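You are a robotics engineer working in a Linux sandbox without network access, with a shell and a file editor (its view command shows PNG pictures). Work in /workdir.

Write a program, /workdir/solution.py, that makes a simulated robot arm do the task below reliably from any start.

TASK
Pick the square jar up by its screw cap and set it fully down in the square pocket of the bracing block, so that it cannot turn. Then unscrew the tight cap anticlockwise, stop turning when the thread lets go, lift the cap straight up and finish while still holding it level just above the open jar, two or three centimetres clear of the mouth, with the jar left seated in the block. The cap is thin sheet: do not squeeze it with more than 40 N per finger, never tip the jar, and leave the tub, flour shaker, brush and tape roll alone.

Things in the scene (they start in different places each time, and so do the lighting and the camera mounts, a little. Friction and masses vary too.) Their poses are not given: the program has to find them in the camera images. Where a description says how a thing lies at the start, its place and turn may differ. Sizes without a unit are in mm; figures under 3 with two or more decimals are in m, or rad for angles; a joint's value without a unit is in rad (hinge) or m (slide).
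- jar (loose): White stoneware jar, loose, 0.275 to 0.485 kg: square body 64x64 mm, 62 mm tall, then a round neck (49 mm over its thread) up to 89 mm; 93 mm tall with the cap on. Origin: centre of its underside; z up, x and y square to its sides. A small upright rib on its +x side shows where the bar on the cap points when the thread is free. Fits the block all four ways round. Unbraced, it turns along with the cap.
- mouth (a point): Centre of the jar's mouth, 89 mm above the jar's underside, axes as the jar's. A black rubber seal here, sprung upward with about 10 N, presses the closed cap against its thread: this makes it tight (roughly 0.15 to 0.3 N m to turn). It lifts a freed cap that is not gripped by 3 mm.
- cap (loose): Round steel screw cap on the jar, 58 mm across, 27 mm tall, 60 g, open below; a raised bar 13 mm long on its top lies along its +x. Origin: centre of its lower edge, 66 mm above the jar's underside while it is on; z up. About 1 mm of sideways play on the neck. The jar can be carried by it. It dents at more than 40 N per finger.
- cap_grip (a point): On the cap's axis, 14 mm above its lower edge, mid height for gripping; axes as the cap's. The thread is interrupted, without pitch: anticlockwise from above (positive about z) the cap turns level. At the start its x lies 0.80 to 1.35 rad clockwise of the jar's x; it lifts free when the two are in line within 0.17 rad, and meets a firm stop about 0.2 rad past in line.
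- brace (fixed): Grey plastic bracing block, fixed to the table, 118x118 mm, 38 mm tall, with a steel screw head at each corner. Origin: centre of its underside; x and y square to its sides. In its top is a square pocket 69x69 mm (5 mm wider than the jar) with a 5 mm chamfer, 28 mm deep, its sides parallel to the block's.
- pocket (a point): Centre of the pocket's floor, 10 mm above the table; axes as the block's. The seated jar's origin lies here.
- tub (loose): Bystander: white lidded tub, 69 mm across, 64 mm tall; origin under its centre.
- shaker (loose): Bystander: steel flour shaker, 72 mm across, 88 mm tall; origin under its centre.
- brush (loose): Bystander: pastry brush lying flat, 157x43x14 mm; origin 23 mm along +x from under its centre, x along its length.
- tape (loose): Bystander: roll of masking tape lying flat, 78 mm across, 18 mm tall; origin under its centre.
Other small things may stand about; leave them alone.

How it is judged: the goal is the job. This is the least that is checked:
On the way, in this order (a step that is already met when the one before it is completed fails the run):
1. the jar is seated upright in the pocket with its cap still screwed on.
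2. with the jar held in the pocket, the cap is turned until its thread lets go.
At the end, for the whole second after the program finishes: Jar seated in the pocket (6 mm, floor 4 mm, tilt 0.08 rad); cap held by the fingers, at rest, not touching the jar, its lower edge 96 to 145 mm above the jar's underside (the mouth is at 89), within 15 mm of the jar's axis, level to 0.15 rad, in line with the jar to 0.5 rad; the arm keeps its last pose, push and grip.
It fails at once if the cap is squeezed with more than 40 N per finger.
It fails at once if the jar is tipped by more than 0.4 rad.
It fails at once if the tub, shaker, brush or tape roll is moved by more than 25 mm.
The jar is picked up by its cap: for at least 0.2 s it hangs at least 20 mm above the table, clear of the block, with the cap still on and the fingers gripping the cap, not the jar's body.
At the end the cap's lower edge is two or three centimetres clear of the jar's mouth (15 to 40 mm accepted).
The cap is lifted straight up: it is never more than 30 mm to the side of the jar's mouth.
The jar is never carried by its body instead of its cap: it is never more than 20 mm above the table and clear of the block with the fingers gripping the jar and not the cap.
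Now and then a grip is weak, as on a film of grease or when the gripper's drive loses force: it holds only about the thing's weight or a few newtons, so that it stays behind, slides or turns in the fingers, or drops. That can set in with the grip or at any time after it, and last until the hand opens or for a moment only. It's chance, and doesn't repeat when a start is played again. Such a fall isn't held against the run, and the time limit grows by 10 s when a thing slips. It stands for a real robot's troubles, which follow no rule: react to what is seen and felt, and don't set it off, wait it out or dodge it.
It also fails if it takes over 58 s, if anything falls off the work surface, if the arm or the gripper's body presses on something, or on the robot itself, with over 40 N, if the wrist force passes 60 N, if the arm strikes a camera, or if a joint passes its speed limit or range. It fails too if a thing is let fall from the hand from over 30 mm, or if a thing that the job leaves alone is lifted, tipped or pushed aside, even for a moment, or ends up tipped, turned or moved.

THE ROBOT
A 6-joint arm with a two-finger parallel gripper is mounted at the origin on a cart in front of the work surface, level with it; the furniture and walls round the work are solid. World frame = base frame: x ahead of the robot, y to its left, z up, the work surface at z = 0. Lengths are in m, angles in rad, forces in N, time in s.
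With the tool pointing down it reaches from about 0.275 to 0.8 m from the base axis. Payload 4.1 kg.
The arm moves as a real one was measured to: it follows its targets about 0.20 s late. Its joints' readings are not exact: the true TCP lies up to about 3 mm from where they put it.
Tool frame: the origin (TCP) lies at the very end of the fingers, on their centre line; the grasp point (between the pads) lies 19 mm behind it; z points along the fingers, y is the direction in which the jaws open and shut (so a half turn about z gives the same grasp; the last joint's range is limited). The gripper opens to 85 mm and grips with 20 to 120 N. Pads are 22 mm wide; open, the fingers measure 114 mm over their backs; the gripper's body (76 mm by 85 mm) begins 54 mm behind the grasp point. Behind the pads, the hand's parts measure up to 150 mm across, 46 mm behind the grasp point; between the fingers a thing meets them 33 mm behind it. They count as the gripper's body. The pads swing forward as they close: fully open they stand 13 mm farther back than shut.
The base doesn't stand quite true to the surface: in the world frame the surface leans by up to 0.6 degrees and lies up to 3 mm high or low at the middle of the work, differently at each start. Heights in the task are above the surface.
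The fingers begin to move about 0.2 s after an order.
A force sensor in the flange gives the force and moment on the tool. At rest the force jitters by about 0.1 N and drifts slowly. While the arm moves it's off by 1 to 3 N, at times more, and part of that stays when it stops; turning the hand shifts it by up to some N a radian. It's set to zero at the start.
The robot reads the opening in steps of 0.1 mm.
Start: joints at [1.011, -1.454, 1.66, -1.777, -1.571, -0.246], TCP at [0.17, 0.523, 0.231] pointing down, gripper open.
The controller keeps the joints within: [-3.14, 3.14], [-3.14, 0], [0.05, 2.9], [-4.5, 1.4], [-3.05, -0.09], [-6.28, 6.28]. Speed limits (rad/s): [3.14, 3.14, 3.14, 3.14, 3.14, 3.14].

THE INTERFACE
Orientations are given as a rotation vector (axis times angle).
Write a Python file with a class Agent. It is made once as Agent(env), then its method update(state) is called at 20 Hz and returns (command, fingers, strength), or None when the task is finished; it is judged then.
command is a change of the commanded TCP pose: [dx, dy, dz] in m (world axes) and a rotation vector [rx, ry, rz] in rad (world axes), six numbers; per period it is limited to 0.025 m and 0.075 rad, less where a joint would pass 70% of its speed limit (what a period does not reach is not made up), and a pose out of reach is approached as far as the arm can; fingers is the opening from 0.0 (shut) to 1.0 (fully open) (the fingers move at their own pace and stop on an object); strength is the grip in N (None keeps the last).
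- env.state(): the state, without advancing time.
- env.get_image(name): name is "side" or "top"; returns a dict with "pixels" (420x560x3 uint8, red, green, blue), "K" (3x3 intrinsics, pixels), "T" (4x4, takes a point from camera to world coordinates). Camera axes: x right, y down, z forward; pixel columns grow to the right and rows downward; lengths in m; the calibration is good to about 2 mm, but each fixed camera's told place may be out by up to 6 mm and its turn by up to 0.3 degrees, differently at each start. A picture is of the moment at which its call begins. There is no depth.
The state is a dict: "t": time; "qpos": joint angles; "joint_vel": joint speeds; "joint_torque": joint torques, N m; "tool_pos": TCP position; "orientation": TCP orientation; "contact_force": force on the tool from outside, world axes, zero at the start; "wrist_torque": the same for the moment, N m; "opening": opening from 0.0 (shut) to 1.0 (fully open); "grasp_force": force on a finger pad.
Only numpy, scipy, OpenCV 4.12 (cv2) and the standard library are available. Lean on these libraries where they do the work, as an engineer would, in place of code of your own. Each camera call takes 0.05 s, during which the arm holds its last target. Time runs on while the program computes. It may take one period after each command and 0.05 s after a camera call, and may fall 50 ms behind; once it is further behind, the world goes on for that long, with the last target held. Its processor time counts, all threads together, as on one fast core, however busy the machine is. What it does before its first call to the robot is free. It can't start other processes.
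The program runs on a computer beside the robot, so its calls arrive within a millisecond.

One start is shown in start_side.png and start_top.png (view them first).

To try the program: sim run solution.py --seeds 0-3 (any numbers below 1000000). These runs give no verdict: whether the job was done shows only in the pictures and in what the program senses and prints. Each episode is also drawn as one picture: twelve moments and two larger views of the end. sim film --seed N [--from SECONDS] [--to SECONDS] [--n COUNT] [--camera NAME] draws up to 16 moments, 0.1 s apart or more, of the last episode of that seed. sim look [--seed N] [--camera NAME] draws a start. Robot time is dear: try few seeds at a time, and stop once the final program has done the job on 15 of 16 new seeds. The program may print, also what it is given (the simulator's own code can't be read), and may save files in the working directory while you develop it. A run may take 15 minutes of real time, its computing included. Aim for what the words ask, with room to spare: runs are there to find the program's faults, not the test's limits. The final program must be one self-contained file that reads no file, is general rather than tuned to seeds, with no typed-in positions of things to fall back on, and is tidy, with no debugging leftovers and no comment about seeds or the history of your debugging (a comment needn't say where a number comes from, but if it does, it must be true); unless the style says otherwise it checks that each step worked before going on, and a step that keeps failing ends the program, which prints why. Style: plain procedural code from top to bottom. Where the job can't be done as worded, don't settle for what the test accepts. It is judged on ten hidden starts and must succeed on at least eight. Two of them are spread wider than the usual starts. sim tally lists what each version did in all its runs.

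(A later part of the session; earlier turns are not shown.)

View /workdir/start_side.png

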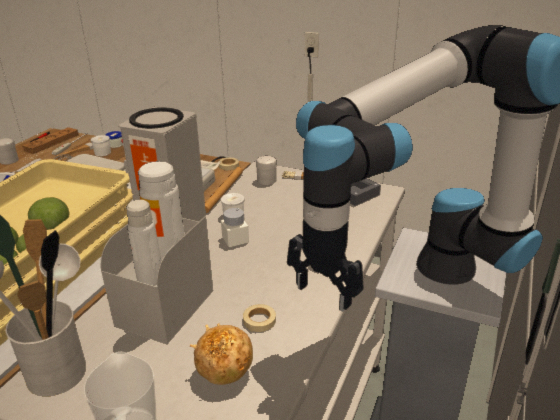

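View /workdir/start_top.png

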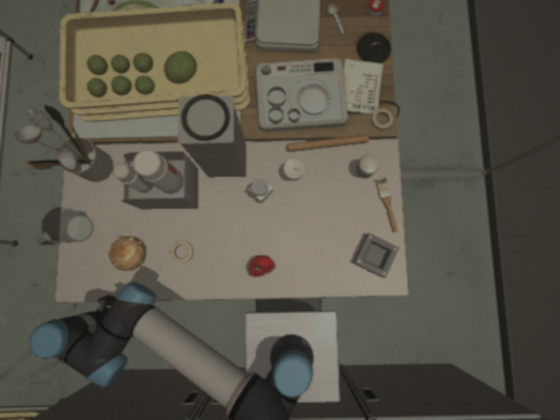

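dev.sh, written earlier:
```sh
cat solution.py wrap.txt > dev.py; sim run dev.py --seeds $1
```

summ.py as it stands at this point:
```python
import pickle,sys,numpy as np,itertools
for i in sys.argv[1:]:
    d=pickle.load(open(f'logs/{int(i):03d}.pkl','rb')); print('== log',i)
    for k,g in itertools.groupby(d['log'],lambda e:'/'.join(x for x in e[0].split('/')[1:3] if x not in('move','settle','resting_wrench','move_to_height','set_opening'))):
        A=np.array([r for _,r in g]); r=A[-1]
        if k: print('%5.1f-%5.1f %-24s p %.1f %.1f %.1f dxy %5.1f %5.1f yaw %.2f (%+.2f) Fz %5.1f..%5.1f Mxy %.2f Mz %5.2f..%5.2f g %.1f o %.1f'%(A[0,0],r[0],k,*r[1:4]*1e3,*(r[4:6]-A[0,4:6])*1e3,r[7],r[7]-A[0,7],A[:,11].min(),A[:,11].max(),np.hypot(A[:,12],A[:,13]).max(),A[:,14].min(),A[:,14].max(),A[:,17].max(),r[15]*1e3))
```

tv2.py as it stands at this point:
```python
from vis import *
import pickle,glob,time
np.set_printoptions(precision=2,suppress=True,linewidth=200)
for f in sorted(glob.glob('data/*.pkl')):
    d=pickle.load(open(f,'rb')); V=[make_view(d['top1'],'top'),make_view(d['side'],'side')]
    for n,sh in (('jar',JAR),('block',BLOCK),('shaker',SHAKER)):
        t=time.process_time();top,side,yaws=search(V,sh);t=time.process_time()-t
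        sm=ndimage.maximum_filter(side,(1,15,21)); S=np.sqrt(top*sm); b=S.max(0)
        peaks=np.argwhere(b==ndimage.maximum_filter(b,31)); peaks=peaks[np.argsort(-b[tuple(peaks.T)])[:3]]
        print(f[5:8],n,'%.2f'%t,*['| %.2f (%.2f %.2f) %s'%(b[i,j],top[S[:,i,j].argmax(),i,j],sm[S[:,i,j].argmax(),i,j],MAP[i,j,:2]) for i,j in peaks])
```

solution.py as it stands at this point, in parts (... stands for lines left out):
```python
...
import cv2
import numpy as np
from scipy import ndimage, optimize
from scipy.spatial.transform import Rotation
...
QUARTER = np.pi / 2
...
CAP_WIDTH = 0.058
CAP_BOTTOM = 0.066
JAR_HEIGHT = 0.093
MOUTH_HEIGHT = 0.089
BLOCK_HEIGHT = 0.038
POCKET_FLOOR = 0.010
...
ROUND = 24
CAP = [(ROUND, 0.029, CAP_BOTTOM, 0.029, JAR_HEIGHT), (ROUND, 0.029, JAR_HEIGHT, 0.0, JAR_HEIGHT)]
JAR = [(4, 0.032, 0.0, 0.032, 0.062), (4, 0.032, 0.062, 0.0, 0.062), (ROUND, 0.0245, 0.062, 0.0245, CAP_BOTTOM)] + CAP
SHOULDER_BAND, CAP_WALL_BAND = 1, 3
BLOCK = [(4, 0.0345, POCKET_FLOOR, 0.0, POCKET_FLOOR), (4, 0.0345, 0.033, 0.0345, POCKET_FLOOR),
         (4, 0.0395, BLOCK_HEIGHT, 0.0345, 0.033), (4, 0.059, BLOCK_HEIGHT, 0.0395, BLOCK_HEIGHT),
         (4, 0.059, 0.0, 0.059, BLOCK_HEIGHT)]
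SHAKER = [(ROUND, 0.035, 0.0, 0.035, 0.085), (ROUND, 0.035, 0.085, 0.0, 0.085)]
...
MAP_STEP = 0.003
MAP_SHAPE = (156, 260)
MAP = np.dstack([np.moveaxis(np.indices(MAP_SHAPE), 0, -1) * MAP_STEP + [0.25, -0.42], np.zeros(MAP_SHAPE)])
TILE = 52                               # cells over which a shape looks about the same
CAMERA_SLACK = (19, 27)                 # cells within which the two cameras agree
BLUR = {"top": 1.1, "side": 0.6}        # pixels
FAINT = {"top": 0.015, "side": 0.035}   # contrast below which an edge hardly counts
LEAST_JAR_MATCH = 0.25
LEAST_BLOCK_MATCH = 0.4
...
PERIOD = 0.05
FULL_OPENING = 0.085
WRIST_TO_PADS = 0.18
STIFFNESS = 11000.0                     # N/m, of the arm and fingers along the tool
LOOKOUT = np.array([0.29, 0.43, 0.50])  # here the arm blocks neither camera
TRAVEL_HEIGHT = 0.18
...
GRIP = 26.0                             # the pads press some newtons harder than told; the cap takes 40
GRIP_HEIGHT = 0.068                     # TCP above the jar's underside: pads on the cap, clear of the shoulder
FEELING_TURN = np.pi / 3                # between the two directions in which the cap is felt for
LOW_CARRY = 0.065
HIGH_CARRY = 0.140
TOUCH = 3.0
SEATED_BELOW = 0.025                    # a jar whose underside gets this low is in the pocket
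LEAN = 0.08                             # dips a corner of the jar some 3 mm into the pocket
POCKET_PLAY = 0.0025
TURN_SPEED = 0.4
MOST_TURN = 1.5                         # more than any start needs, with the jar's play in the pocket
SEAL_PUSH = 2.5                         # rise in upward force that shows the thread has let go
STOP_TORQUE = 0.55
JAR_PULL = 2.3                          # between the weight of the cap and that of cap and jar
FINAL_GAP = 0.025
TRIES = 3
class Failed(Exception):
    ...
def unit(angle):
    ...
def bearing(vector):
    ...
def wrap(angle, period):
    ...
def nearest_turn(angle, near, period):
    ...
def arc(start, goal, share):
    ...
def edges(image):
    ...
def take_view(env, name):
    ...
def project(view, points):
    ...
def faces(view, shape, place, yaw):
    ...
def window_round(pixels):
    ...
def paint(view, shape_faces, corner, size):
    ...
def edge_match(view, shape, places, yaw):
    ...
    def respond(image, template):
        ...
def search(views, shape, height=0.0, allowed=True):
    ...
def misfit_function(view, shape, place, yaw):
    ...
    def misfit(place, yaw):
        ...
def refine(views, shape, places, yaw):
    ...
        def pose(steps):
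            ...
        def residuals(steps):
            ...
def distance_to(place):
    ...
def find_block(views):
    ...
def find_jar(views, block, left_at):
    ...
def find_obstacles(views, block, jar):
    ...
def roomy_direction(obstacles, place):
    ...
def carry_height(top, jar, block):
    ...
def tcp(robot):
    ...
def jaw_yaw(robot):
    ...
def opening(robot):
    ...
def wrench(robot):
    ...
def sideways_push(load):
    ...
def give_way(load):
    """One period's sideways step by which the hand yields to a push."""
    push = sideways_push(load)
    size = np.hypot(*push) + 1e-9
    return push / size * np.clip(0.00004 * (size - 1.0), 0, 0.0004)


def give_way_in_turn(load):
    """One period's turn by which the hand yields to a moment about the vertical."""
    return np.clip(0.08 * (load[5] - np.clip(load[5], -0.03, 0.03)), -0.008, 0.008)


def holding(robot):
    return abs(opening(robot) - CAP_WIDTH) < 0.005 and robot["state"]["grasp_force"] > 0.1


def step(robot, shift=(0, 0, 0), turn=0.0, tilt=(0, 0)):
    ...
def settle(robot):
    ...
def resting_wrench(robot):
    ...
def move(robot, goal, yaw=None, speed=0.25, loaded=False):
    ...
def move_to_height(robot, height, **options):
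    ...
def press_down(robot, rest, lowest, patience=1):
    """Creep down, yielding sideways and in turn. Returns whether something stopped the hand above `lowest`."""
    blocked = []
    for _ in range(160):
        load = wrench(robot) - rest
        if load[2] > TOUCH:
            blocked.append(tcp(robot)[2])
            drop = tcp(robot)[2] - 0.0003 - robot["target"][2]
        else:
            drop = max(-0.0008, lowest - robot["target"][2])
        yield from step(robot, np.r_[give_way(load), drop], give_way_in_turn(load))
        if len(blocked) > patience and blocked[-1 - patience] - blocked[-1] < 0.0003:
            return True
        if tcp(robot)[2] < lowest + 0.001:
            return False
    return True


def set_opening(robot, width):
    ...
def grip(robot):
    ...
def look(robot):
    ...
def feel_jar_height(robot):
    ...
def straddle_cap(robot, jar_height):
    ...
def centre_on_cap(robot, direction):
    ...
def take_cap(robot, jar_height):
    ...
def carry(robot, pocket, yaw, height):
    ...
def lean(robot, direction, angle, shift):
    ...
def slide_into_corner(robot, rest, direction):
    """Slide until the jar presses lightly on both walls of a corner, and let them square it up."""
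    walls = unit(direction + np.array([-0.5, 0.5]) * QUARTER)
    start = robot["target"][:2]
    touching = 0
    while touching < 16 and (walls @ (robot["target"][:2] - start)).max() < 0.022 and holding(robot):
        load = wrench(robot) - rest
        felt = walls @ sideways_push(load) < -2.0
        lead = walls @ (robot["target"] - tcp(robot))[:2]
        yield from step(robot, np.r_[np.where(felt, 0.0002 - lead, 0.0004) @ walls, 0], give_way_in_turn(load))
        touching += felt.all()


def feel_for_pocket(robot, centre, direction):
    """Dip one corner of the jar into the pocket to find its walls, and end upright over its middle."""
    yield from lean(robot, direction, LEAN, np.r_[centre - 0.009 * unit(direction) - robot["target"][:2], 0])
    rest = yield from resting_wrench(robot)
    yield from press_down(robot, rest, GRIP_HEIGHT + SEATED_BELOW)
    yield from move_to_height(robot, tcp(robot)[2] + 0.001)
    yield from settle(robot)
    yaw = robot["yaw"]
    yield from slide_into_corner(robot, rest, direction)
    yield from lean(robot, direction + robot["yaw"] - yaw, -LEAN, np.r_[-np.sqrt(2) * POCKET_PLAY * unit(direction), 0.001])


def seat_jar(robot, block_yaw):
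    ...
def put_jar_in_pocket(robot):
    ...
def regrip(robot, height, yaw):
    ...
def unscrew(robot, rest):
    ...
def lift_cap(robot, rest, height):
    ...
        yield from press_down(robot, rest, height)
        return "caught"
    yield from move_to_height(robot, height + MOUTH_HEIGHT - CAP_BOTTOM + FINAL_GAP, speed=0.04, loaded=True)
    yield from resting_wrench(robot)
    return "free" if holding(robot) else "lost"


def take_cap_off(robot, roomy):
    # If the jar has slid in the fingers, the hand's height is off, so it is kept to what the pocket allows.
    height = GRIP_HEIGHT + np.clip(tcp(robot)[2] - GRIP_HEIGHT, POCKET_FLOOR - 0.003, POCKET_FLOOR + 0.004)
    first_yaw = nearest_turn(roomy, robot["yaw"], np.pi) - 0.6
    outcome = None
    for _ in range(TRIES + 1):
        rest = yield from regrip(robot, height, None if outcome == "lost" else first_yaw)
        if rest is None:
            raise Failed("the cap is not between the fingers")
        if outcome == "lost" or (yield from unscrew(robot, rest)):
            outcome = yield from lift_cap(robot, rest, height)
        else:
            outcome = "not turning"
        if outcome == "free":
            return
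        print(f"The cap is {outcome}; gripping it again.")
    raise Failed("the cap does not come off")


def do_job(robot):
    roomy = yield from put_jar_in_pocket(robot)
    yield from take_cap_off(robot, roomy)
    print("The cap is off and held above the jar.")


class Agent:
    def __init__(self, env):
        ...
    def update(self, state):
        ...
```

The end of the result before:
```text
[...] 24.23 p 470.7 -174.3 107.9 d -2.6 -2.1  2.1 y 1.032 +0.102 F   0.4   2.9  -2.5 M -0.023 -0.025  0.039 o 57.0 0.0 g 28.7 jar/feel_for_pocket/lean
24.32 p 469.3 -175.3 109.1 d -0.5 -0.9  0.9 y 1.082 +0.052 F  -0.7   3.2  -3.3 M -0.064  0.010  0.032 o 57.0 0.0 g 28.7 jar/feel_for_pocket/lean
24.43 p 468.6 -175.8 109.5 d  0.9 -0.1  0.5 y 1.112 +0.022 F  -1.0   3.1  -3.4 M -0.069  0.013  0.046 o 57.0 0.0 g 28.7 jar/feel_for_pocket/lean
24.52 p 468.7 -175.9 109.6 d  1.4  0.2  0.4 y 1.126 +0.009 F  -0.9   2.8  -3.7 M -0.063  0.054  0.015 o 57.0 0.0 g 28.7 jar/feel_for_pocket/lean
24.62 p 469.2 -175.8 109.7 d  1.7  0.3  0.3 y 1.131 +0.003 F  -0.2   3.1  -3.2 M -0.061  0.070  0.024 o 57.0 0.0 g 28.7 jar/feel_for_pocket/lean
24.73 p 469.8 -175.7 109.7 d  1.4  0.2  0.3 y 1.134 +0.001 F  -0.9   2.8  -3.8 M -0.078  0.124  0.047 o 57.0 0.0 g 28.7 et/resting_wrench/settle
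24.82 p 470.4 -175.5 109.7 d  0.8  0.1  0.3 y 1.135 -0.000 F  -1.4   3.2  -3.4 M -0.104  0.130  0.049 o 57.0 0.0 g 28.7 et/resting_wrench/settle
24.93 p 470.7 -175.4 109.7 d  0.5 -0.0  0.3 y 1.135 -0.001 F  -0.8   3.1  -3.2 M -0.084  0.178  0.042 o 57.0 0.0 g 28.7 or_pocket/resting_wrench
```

```bash
cd /workdir; python3 - <<'E'
import pickle,numpy as np
d=pickle.load(open('logs/006.pkl','rb')); by=1.0818
U=np.array([[np.cos(by),np.sin(by)],[-np.sin(by),np.cos(by)]]); c=np.array([.4729,-.1735]); rest=None;buf=[]
for i,(n,r) in enumerate(d['log']):
    if n.endswith('feel_for_pocket/resting_wrench'): buf.append(r[9:15]); rest=np.mean(buf[-4:],0)
    if 'slide' in n and i%2==0 and (25<r[0]<30 or r[0]>37):
        l=r[9:15]-rest; print('%.2f uv %5.1f %5.1f z %.1f yaw %+.3f push %5.1f %5.1f Fz %4.1f Mz %+.3f'%(r[0],*U@(r[1:3]-c)*1e3,r[3]*1e3,r[7]-1.034,*U@[-l[4],l[3]]/.18,l[2],l[5]))
E
```

```text
26.23 uv  -2.5   0.5 z 102.3 yaw +0.103 push  -0.9  -1.0 Fz  3.7 Mz -0.016
26.32 uv  -2.7   0.7 z 102.5 yaw +0.103 push  -0.0  -1.2 Fz  2.8 Mz +0.009
26.43 uv  -3.1   1.3 z 102.6 yaw +0.103 push   0.3  -1.0 Fz  2.3 Mz +0.007
26.52 uv  -3.8   2.0 z 102.6 yaw +0.103 push   1.6  -1.1 Fz  1.8 Mz +0.005
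26.62 uv  -4.4   2.7 z 102.6 yaw +0.103 push   4.4  -1.5 Fz  2.1 Mz -0.014
26.73 uv  -4.5   3.5 z 102.6 yaw +0.103 push   3.9  -2.8 Fz  0.5 Mz -0.058
26.82 uv  -4.5   4.1 z 102.5 yaw +0.103 push   2.2  -3.5 Fz  0.8 Mz -0.105
26.93 uv  -4.6   4.1 z 102.5 yaw +0.100 push   1.9  -3.4 Fz  0.4 Mz -0.093
27.02 uv  -4.7   4.2 z 102.5 yaw +0.093 push   1.6  -3.1 Fz -0.4 Mz -0.097
27.12 uv  -5.0   4.3 z 102.5 yaw +0.085 push   2.5  -2.8 Fz -0.4 Mz -0.061
27.23 uv  -5.4   4.5 z 102.5 yaw +0.078 push   3.7  -2.4 Fz -0.4 Mz -0.059
27.32 uv  -5.3   4.6 z 102.5 yaw +0.071 push   2.8  -2.5 Fz  0.2 Mz -0.071
27.43 uv  -5.4   4.7 z 102.5 yaw +0.066 push   2.3  -2.5 Fz -0.0 Mz -0.071
27.52 uv  -5.4   4.8 z 102.5 yaw +0.062 push   1.9  -2.3 Fz  0.0 Mz -0.065
27.62 uv  -5.5   4.9 z 102.5 yaw +0.057 push   1.7  -2.3 Fz  0.0 Mz -0.072
27.73 uv  -5.8   5.0 z 102.5 yaw +0.052 push   2.9  -2.2 Fz  0.5 Mz -0.056
27.82 uv  -5.9   5.2 z 102.5 yaw +0.047 push   2.6  -2.1 Fz  0.1 Mz -0.060
38.42 uv  -8.5  -3.4 z 103.0 yaw +0.050 push  -1.0  -1.2 Fz  4.0 Mz +0.009
38.52 uv  -8.5  -3.4 z 103.3 yaw +0.050 push  -0.9  -0.8 Fz  3.4 Mz +0.007
38.62 uv  -8.2  -3.7 z 103.4 yaw +0.049 push  -1.2  -0.2 Fz  3.0 Mz -0.020
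38.73 uv  -7.6  -4.3 z 103.4 yaw +0.049 push  -1.1   0.4 Fz  3.6 Mz -0.018
38.83 uv  -6.8  -5.0 z 103.5 yaw +0.049 push  -1.3   0.7 Fz  3.5 Mz -0.015
38.92 uv  -6.1  -5.7 z 103.5 yaw +0.049 push  -2.1   2.2 Fz  4.6 Mz -0.058
39.02 uv  -5.5  -6.3 z 103.5 yaw +0.049 push  -1.7   2.4 Fz  4.9 Mz -0.076
39.12 uv  -5.5  -6.3 z 103.5 yaw +0.046 push  -1.5   2.2 Fz  4.2 Mz -0.057
39.23 uv  -5.2  -6.4 z 103.5 yaw +0.041 push  -2.0   1.9 Fz  3.9 Mz -0.063
39.33 uv  -4.6  -6.5 z 103.4 yaw +0.037 push  -1.9   1.9 Fz  3.4 Mz -0.055
39.42 uv  -3.9  -6.8 z 103.4 yaw +0.033 push  -2.1   2.6 Fz  4.3 Mz -0.085
39.52 uv  -3.3  -7.0 z 103.4 yaw +0.029 push  -1.7   2.2 Fz  3.3 Mz -0.088
39.62 uv  -3.3  -7.0 z 103.4 yaw +0.023 push  -1.4   1.8 Fz  3.1 Mz -0.048
39.73 uv  -2.9  -7.1 z 103.4 yaw +0.016 push  -1.7   1.6 Fz  2.7 Mz -0.050
39.83 uv  -2.3  -7.4 z 103.4 yaw +0.011 push  -2.0   2.1 Fz  3.1 Mz -0.055
39.92 uv  -1.8  -7.9 z 103.4 yaw +0.007 push  -2.1   3.0 Fz  3.8 Mz -0.069
40.02 uv  -1.8  -7.8 z 103.4 yaw +0.003 push  -1.7   2.9 Fz  4.0 Mz -0.017
40.12 uv  -1.6  -7.8 z 103.4 yaw -0.001 push  -2.1   3.0 Fz  3.7 Mz +0.015
40.23 uv  -1.4  -7.9 z 103.4 yaw -0.004 push  -1.9   3.2 Fz  4.0 Mz +0.021
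40.33 uv  -1.4  -7.9 z 103.4 yaw -0.005 push  -2.2   3.2 Fz  4.0 Mz +0.009
40.42 uv  -1.3  -7.9 z 103.4 yaw -0.005 push  -2.2   3.3 Fz  3.9 Mz +0.012
40.52 uv  -1.2  -7.9 z 103.4 yaw -0.005 push  -2.1   3.4 Fz  3.9 Mz +0.020
44.62 uv  -2.5  -2.5 z 102.5 yaw -0.152 push   1.0  -1.1 Fz  3.9 Mz +0.009
44.73 uv  -2.3  -2.3 z 102.7 yaw -0.152 push   0.2  -1.2 Fz  3.4 Mz -0.014
44.83 uv  -1.9  -1.7 z 102.8 yaw -0.152 push  -0.4  -1.1 Fz  3.4 Mz -0.006
44.92 uv  -1.2  -1.0 z 102.8 yaw -0.151 push  -0.4  -0.9 Fz  3.2 Mz -0.009
45.02 uv  -0.4  -0.2 z 102.8 yaw -0.151 push  -0.2  -0.8 Fz  2.3 Mz -0.006
45.12 uv   0.4   0.6 z 102.8 yaw -0.151 push  -0.4  -0.8 Fz  2.7 Mz -0.012
45.23 uv   1.1   1.3 z 102.8 yaw -0.151 push  -2.8  -1.0 Fz  2.2 Mz +0.018
45.33 uv   1.5   2.1 z 102.8 yaw -0.152 push  -4.7  -1.2 Fz  1.7 Mz +0.016
45.42 uv   1.5   2.9 z 102.8 yaw -0.152 push  -3.5  -3.0 Fz  0.9 Mz +0.060
45.52 uv   1.5   3.1 z 102.8 yaw -0.151 push  -3.0  -3.2 Fz  0.6 Mz +0.074
45.62 uv   1.6   3.2 z 102.8 yaw -0.148 push  -2.6  -3.3 Fz  1.0 Mz +0.046
45.73 uv   1.6   3.3 z 102.8 yaw -0.144 push  -2.2  -3.1 Fz  0.1 Mz +0.066
45.83 uv   1.7   3.3 z 102.8 yaw -0.139 push  -1.9  -3.1 Fz  0.6 Mz +0.043
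45.92 uv   1.8   3.4 z 102.8 yaw -0.134 push  -1.8  -2.9 Fz  0.2 Mz +0.048
46.02 uv   2.1   3.5 z 102.7 yaw -0.129 push  -3.1  -2.6 Fz  0.6 Mz +0.056
46.12 uv   2.2   3.6 z 102.7 yaw -0.126 push  -3.2  -2.6 Fz  0.3 Mz +0.048
46.23 uv   2.2   3.7 z 102.7 yaw -0.123 push  -2.9  -2.7 Fz  0.2 Mz +0.044
```

```bash
cd /workdir; python3 - <<'E'
s=open('solution.py').read()
def rep(a,b):
    global s
    assert a in s, a
    s=s.replace(a,b)
rep('''def give_way_in_turn(load):
    """One period's turn by which the hand yields to a moment about the vertical."""
    return np.clip(0.08 * (load[5] - np.clip(load[5], -0.03, 0.03)), -0.008, 0.008)
''','''def give_way_in_turn(robot, load):
    """One period's turn by which the hand yields to a moment about its axis."""
    moment = load[3:] @ Rotation.from_rotvec(robot["state"]["orientation"]).apply([0, 0, -1])
    return np.clip(0.13 * (moment - np.clip(moment, -0.015, 0.015)), -0.007, 0.007)
''')
rep("step(robot, np.r_[give_way(load), drop], give_way_in_turn(load))","step(robot, np.r_[give_way(load), drop], give_way_in_turn(robot, load) * (load[2] < TOUCH))" if False else "step(robot, np.r_[give_way(load), drop])")
rep("Creep down, yielding sideways and in turn.","Creep down, yielding sideways.")
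a=s.index("    touching = 0\n"); b=s.index("def feel_for_pocket")
s=s[:a]+'''    yaws = []
    for _ in range(100):
        load = wrench(robot) - rest
        felt = walls @ sideways_push(load) < -2.8
        lead = walls @ (robot["target"] - tcp(robot))[:2]
        rise = 0.0001 if load[2] > 1.8 else 0.0
        yield from step(robot, np.r_[np.where(felt, 0.0003 - lead, 0.0004) @ walls, rise], give_way_in_turn(robot, load))
        if felt.all():
            yaws.append(robot["yaw"])
        square = len(yaws) > 12 and abs(yaws[-1] - yaws[-10]) < 0.008
        if square or (walls @ (robot["target"][:2] - start)).max() > 0.022 or not holding(robot):
            return


'''+s[b:]
rep("tcp(robot)[2] + 0.001)\n    yield from settle","tcp(robot)[2] + 0.0016)\n    yield from settle")
rep("POCKET_PLAY * unit(direction), 0.001])","POCKET_PLAY * unit(direction), 0.0015])")
open('solution.py','w').write(s)
E
sed -i 's/(3,0,0),(-5,3,.1),(2,-6,-.1),(-6,-6,.05),(0,0,-.15)/(0,0,-.15),(-5,3,.1),(2,-6,-.1),(-6,-6,.05),(4,4,.05)/' probe.txt
cat solution.py wrap.txt probe.txt > dev.py; sim run dev.py --seeds 2 | grep -v -e search -e refine -e roomy
```

```text
seed 2: ran (51.93 s, 0.73 s of it while the program computed)
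  peaks (forces smoothed over 0.04 s; joint_speed as a share of its limit): {'wrist_N': 6.82, 'joint_speed': 0.4}
  printed:
    log 7
    carry_height 0.14
    0 0 -0.15 in t 24.1 z 96.8 [-0.0096  1.5297] -0.033 [-0.0008  0.0005 -1.    ]
    -5 3 0.1 blocked t 30.7 z 102.2 [-2.1756  1.3269] -0.039 [ 0.0009 -0.0007 -1.    ]
    2 -6 -0.1 in t 37.3 z 97.0 [-2.1408 -2.3301] -0.031 [-0.0007  0.0005 -1.    ]
    -6 -6 0.05 in t 44.2 z 96.6 [ 0.087  -2.2735] -0.028 [-0.0008  0.0006 -1.    ]
    4 4 0.05 in t 50.3 z 96.7 [0.3308 1.8573] -0.003 [-0.0007  0.0005 -1.    ]
    Stopped at 50.5 s: probe over.
seed 2 drawn, picture: /workdir/pics/film_25_2.png
1 run
```

```bash
cd /workdir; sed -i 's/^POCKET_PLAY = 0.0025/BACK_OFF = 0.004                        # from each wall: the play in the pocket, and the flex of the pads/; s/POCKET_PLAY/BACK_OFF/' solution.py
for s in 9 11 20 6; do sh dev.sh $s | grep -v -e refine -e roomy -e drawn -e '1 run' -e printed; done; python3 summ.py 8 9 10 11 | grep -v -e look -e 'take_cap ' -e regrip
```

```text
seed 9: ran (38.73 s, 0.92 s of it while the program computed)
  peaks (forces smoothed over 0.04 s; joint_speed as a share of its limit): {'wrist_N': 9.17, 'joint_speed': 0.4}
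    log 8
    search 0.7
    search 0.56
    search 0.7
    carry_height 0.14
    The jar is on the pocket's rim; feeling for the walls.
    The cap is off and held above the jar.
seed 11: ran (37.03 s, 0.62 s of it while the program computed)
  peaks (forces smoothed over 0.04 s; joint_speed as a share of its limit): {'wrist_N': 9.72, 'joint_speed': 0.63}
    log 9
    search 0.66
    search 0.35
    search 0.53
    carry_height 0.14
    The jar is on the pocket's rim; feeling for the walls.
    The cap is off and held above the jar.
seed 20: ran (37.73 s, 0.57 s of it while the program computed)
  peaks (forces smoothed over 0.04 s; joint_speed as a share of its limit): {'wrist_N': 9.61, 'joint_speed': 0.46}
    log 10
    search 0.68
    search 0.46
    search 0.63
    carry_height 0.14
    The jar is on the pocket's rim; feeling for the walls.
    The cap is off and held above the jar.
seed 6: ran (39.11 s, 0.56 s of it while the program computed)
  peaks (forces smoothed over 0.04 s; joint_speed as a share of its limit): {'wrist_N': 8.9, 'joint_speed': 0.42}
    log 11
    search 0.6
    search 0.51
    search 0.7
    carry_height 0.14
    The cap is not turning; gripping it again.
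    The cap is off and held above the jar.
== log 8
  5.8-  8.2 take_cap/straddle_cap    p 584.7 -260.1 69.4 dxy   0.0   0.0 yaw -1.72 (-0.00) Fz  -1.6..  0.3 Mxy 0.06 Mz  0.09.. 0.14 g 0.0 o 85.0
  8.2-  9.6 take_cap/centre_on_cap   p 583.3 -268.7 68.0 dxy  -1.4  -9.4 yaw -1.72 (-0.00) Fz  -1.5..  0.8 Mxy 0.24 Mz  0.10.. 0.14 g 0.4 o 77.0
 11.1- 13.4 take_cap/centre_on_cap   p 583.1 -269.4 68.3 dxy  -1.1   0.2 yaw -0.68 (+0.09) Fz  -1.0..  1.1 Mxy 0.27 Mz  0.01.. 0.06 g 27.3 o 57.0
 13.4- 13.7 take_cap/grip            p 582.3 -269.4 68.3 dxy   0.0   0.0 yaw -0.68 (-0.00) Fz  -0.8..  3.4 Mxy 0.16 Mz  0.03.. 0.07 g 29.2 o 57.0
 13.8- 19.1 carry                    p 410.7 259.4 148.2 dxy -171.6 528.6 yaw -1.51 (-0.84) Fz  -6.1..  2.2 Mxy 0.24 Mz  0.00.. 0.13 g 29.1 o 57.0
 19.2- 19.6 seat_jar                 p 410.4 259.3 127.9 dxy   0.0   0.0 yaw -1.51 (-0.00) Fz  -4.4.. -3.3 Mxy 0.05 Mz  0.08.. 0.11 g 28.5 o 57.0
 19.7- 21.7 seat_jar/press_down      p 410.9 259.5 104.1 dxy  -0.1   0.1 yaw -1.51 (+0.00) Fz  -4.8..  7.5 Mxy 0.43 Mz  0.07.. 0.13 g 29.5 o 57.0
 21.7- 21.9 seat_jar                 p 410.7 259.4 104.6 dxy   0.0   0.0 yaw -1.51 (-0.00) Fz  -0.0..  4.7 Mxy 0.49 Mz  0.09.. 0.11 g 29.2 o 57.0
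 21.9- 26.6 seat_jar/feel_for_pocket p 414.0 267.1 106.6 dxy   1.6   3.3 yaw -1.51 (+0.01) Fz  -4.5..  8.9 Mxy 0.91 Mz  0.03.. 0.15 g 29.6 o 57.0
 26.6- 27.0 seat_jar                 p 411.8 262.4 107.3 dxy   0.0   0.0 yaw -1.51 (-0.00) Fz  -4.6.. -3.8 Mxy 0.11 Mz  0.09.. 0.11 g 28.7 o 57.0
 27.1- 29.5 seat_jar/press_down      p 412.2 262.5 76.6 dxy  -0.4  -0.1 yaw -1.51 (+0.00) Fz  -4.5..  9.5 Mxy 0.53 Mz  0.08.. 0.12 g 29.8 o 57.0
 31.5- 34.7 unscrew                  p 411.4 263.0 77.2 dxy  -0.4   0.6 yaw -0.39 (+1.20) Fz  -1.0..  4.0 Mxy 0.34 Mz -0.07.. 0.11 g 30.4 o 56.8
 34.8- 37.3 lift_cap                 p 411.1 262.9 124.4 dxy   0.0   0.0 yaw -0.29 (+0.08) Fz  -2.8..  6.6 Mxy 0.44 Mz -0.04.. 0.02 g 30.7 o 56.8
== log 9
  4.4-  6.8 take_cap/straddle_cap    p 444.3 75.1 69.4 dxy   0.0   0.0 yaw 1.21 (+0.00) Fz  -0.9..  1.2 Mxy 0.06 Mz -0.05.. 0.00 g 0.0 o 85.0
  6.9-  8.5 take_cap/centre_on_cap   p 442.5 70.1 68.0 dxy  -2.2  -5.9 yaw 1.21 (-0.00) Fz  -0.4..  1.4 Mxy 0.24 Mz -0.06..-0.00 g 0.4 o 70.7
 10.1- 12.2 take_cap/centre_on_cap   p 442.2 69.1 68.1 dxy   0.5  -0.2 yaw 2.26 (+0.09) Fz  -0.1..  1.4 Mxy 0.24 Mz -0.02.. 0.02 g 0.4 o 58.0
 12.3- 12.6 take_cap/grip            p 442.7 69.0 68.2 dxy   0.0   0.0 yaw 2.26 (+0.00) Fz   0.3..  8.0 Mxy 0.62 Mz -0.01.. 0.01 g 28.4 o 56.8
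 12.6- 16.8 carry                    p 345.4 -256.8 148.2 dxy -97.3 -325.7 yaw 1.48 (-0.78) Fz  -5.3..  5.8 Mxy 0.60 Mz -0.04.. 0.02 g 28.5 o 56.7
 16.8- 17.3 seat_jar                 p 345.2 -256.6 127.9 dxy   0.0   0.0 yaw 1.48 (-0.00) Fz  -3.9.. -2.9 Mxy 0.06 Mz -0.04..-0.00 g 28.5 o 56.7
 17.3- 19.2 seat_jar/press_down      p 345.4 -256.7 106.4 dxy  -0.3   0.6 yaw 1.48 (+0.00) Fz  -3.9.. 10.5 Mxy 0.66 Mz -0.05..-0.01 g 29.6 o 56.7
 19.2- 19.4 seat_jar                 p 345.2 -256.4 107.0 dxy   0.0   0.0 yaw 1.48 (-0.00) Fz  -1.7..  9.1 Mxy 0.27 Mz -0.05..-0.03 g 29.6 o 56.7
 19.4- 24.6 seat_jar/feel_for_pocket p 342.8 -246.3 108.3 dxy  -0.9   5.0 yaw 1.52 (+0.04) Fz  -4.4.. 10.2 Mxy 0.89 Mz -0.11.. 0.06 g 29.7 o 56.7
 24.6- 25.1 seat_jar                 p 344.0 -251.3 109.0 dxy   0.0   0.0 yaw 1.52 (+0.00) Fz  -4.2.. -2.6 Mxy 0.07 Mz -0.05..-0.02 g 28.6 o 56.7
 25.1- 27.6 seat_jar/press_down      p 344.3 -251.7 78.2 dxy  -0.3   0.4 yaw 1.52 (+0.00) Fz  -4.2.. 11.0 Mxy 0.73 Mz -0.06.. 0.00 g 29.8 o 56.7
 30.7- 32.9 unscrew                  p 344.1 -251.4 78.8 dxy   0.0  -0.1 yaw 1.17 (+0.82) Fz  -1.2..  3.6 Mxy 0.52 Mz -0.13..-0.01 g 31.1 o 56.7
 33.0- 35.6 lift_cap                 p 343.9 -251.2 126.1 dxy   0.0   0.0 yaw 1.27 (+0.08) Fz  -1.5..  7.3 Mxy 0.48 Mz -0.09..-0.01 g 31.5 o 56.7
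== log 10
  5.0-  7.4 take_cap/straddle_cap    p 521.5 -141.1 69.4 dxy   0.0   0.0 yaw 0.78 (+0.00) Fz  -0.4..  1.4 Mxy 0.11 Mz -0.07..-0.03 g 0.0 o 85.0
  7.5-  9.5 take_cap/centre_on_cap   p 521.9 -140.9 68.2 dxy   1.0   0.9 yaw 0.78 (-0.00) Fz   0.1..  3.4 Mxy 0.39 Mz -0.07..-0.02 g 13.4 o 57.4
 11.1- 12.9 take_cap/centre_on_cap   p 517.2 -134.8 68.0 dxy  -5.9   5.9 yaw 1.83 (+0.09) Fz  -0.7..  1.1 Mxy 0.19 Mz  0.04.. 0.09 g 0.3 o 72.4
 13.0- 13.4 take_cap/grip            p 516.8 -134.4 68.3 dxy   0.0   0.0 yaw 1.83 (-0.00) Fz  -0.4..  5.6 Mxy 0.54 Mz  0.06.. 0.08 g 29.3 o 57.0
 13.4- 17.3 carry                    p 400.2 130.1 148.2 dxy -116.5 264.3 yaw 2.23 (+0.40) Fz  -5.5..  4.2 Mxy 0.38 Mz  0.03.. 0.15 g 29.3 o 57.0
 17.4- 17.8 seat_jar                 p 399.9 130.1 128.0 dxy   0.0   0.0 yaw 2.23 (+0.00) Fz  -3.8.. -2.6 Mxy 0.18 Mz  0.12.. 0.14 g 28.5 o 57.0
 17.9- 20.0 seat_jar/press_down      p 400.4 129.9 102.2 dxy  -0.0  -0.1 yaw 2.23 (-0.00) Fz  -3.5..  7.0 Mxy 0.55 Mz  0.11.. 0.15 g 29.3 o 57.0
 20.0- 20.2 seat_jar                 p 400.2 130.0 102.7 dxy   0.0   0.0 yaw 2.23 (+0.00) Fz  -0.1..  4.7 Mxy 0.25 Mz  0.12.. 0.14 g 29.2 o 57.0
 20.2- 25.1 seat_jar/feel_for_pocket p 405.2 131.4 104.2 dxy   1.8  -2.0 yaw 2.20 (-0.03) Fz  -4.2..  5.4 Mxy 1.03 Mz  0.05.. 0.24 g 29.2 o 57.0
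 25.2- 25.6 seat_jar                 p 401.6 127.8 104.9 dxy   0.0   0.0 yaw 2.20 (+0.00) Fz  -4.2.. -3.1 Mxy 0.20 Mz  0.11.. 0.15 g 28.7 o 57.0
 25.6- 28.0 seat_jar/press_down      p 402.0 127.7 74.9 dxy  -0.4  -0.0 yaw 2.20 (+0.00) Fz  -4.0.. 10.3 Mxy 0.62 Mz  0.11.. 0.14 g 29.9 o 57.0
 30.9- 33.7 unscrew                  p 400.7 127.1 75.5 dxy  -0.8  -0.6 yaw 2.31 (+1.04) Fz  -0.8..  5.1 Mxy 0.53 Mz -0.09.. 0.11 g 30.4 o 57.0
 33.8- 36.3 lift_cap                 p 400.5 127.1 122.8 dxy   0.0   0.0 yaw 2.41 (+0.08) Fz  -1.8..  8.1 Mxy 0.57 Mz  0.09.. 0.18 g 30.7 o 57.0
== log 11
  4.2-  6.6 take_cap/straddle_cap    p 530.9 235.3 69.4 dxy   0.0   0.0 yaw -1.70 (-0.00) Fz  -0.6..  1.4 Mxy 0.27 Mz  0.24.. 0.30 g 0.0 o 85.0
  6.6-  8.6 take_cap/centre_on_cap   p 530.9 235.4 68.1 dxy   0.1   0.5 yaw -1.70 (+0.00) Fz  -0.4..  0.9 Mxy 0.27 Mz  0.26.. 0.29 g 0.5 o 58.0
 10.2- 12.5 take_cap/centre_on_cap   p 530.8 235.9 68.2 dxy  -1.1   0.1 yaw -0.65 (+0.09) Fz   0.2..  3.1 Mxy 0.28 Mz -0.00.. 0.06 g 27.2 o 57.0
 12.5- 12.8 take_cap/grip            p 530.1 235.9 68.3 dxy   0.0   0.0 yaw -0.65 (-0.00) Fz   0.9..  6.2 Mxy 0.31 Mz  0.03.. 0.05 g 29.5 o 57.0
 12.9- 17.7 carry                    p 582.8 -228.0 148.0 dxy  53.0 -464.0 yaw -2.39 (-1.74) Fz  -5.9..  3.7 Mxy 0.45 Mz  0.01.. 0.40 g 29.3 o 57.0
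 17.8- 18.2 seat_jar                 p 582.6 -227.9 127.8 dxy   0.0   0.0 yaw -2.39 (-0.00) Fz  -4.7.. -3.6 Mxy 0.37 Mz  0.38.. 0.41 g 28.7 o 57.0
 18.3- 21.9 seat_jar/press_down      p 583.1 -228.0 77.1 dxy  -0.3   0.4 yaw -2.39 (+0.00) Fz  -4.4.. 10.0 Mxy 0.52 Mz  0.36.. 0.42 g 29.9 o 57.0
 24.0- 27.9 unscrew                  p 583.3 -225.9 77.2 dxy   0.9   2.0 yaw -1.07 (+1.48) Fz  -0.7..  1.4 Mxy 0.45 Mz  0.01.. 0.45 g 16.0 o 57.5
 31.4- 34.6 unscrew                  p 583.7 -225.6 77.9 dxy   0.1   0.4 yaw -1.35 (+1.20) Fz   0.0..  6.5 Mxy 0.53 Mz  0.12.. 0.42 g 30.3 o 57.0
 34.7- 37.7 lift_cap                 p 583.4 -225.3 125.0 dxy   0.0   0.0 yaw -1.25 (+0.08) Fz  -1.9..  7.2 Mxy 0.53 Mz  0.09.. 0.20 g 30.3 o 57.0
```

```bash
cd /workdir; cat > pl.py <<'E'
import pickle,sys,numpy as np,cv2
T=[]
for i in sys.argv[1:]:
    d=pickle.load(open(f'logs/{int(i):03d}.pkl','rb'))
    L=[(n,r) for n,r in d['log'] if 'take_cap_off' in n]
    if not L: continue
    A=np.array([r for _,r in L]); im=np.full((260,460,3),255,np.uint8); x=(A[:,0]-A[0,0])/(A[-1,0]-A[0,0])*455
    for (n,_),u in zip(L,x):
        if 'unscrew' in n: im[:,int(u):int(u)+4]=235
    for v in range(-2,11,2): cv2.line(im,(0,200-v*18),(460,200-v*18),(200,200,200))
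    for y,c in ((A[:,11],(255,0,0)),((A[:,14]-A[0,14])*10,(0,0,255)),(A[:,17]/4,(0,160,0))): cv2.polylines(im,[np.c_[x,200-y*18].astype(np.int32)],False,c)
    cv2.putText(im,i,(5,15),0,.5,(0,0,0)); T.append(im)
while len(T)%4: T.append(T[0]*0)
cv2.imwrite('v.png',np.vstack([np.hstack(T[i:i+4]) for i in range(0,len(T),4)]))
E
python3 pl.py 3 4 8 9 10 11
cat > ob.py <<'E'
import pickle,glob,numpy as np,cv2
import solution as S
from solution import *
class E:
    def __init__(s,i): s.i=i
    def get_image(s,n): return s.i
T=[]
for f in sorted(glob.glob('data/*.pkl')):
    d=pickle.load(open(f,'rb')); V=[take_view(E(d['top1']),'top'),take_view(E(d['side']),'side')]
    b,_=find_block(V); j,_=find_jar(V,b,None); ob=find_obstacles(V,b,j); top=V[0]
    im=cv2.remap(top['pixels'],project(top,MAP),None,cv2.INTER_LINEAR)[...,::-1].copy()
    way=np.min([distance_to(arc(j,b,s)) for s in np.linspace(0,1,20)],0)<0.065; way&=(distance_to(j)>0.068)&(distance_to(b)>0.10)
    c=np.sqrt(cv2.remap(top["contrast"],project(top,MAP+[0,0,.05]),None,cv2.INTER_LINEAR))
    im[ob,0]+=80; im[way,1]+=25; im[way&(c>.015)]=(0,0,255); im=im.clip(0,255).astype(np.uint8)
    for p in (j,b):
        u=unit(roomy_direction(ob,p))*.075; a,e=[tuple(np.round((p[:2]+s*u-MAP[0,0,:2])/MAP_STEP).astype(int)[::-1].tolist()) for s in (1,-1)]; cv2.line(im,a,e,(0,255,255))
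    print(f,carry_height(top,j,b),np.round(np.percentile(c[way],[50,90,99,100]),3))
    T.append(cv2.resize(im[::-1,::-1],None,fx=1.8,fy=1.8))
T.append(T[0]*0); cv2.imwrite('v2.png',np.vstack([np.hstack(T[i:i+4]) for i in range(0,16,4)]))
E
OPENBLAS_NUM_THREADS=1 python3 ob.py
```

View /workdir/v.png

View /workdir/v2.png

```text
data/000.pkl 0.065 [0.005 0.008 0.011 0.014]
data/001.pkl 0.14 [0.006 0.16  0.299 0.307]
data/002.pkl 0.14 [0.005 0.018 0.293 0.323]
data/003.pkl 0.065 [0.004 0.007 0.01  0.013]
data/004.pkl 0.14 [0.004 0.047 0.256 0.313]
data/005.pkl 0.14 [0.006 0.069 0.254 0.464]
data/006.pkl 0.14 [0.005 0.009 0.186 0.319]
data/007.pkl 0.14 [0.005 0.009 0.243 0.401]
data/008.pkl 0.14 [0.005 0.009 0.207 0.242]
data/009.pkl 0.065 [0.003 0.005 0.006 0.008]
data/010.pkl 0.14 [0.019 0.235 0.375 0.398]
data/011.pkl 0.065 [0.005 0.008 0.011 0.013]
data/012.pkl 0.14 [0.006 0.106 0.304 0.336]
data/013.pkl 0.14 [0.007 0.129 0.188 0.196]
data/014.pkl 0.065 [0.004 0.006 0.009 0.045]
```

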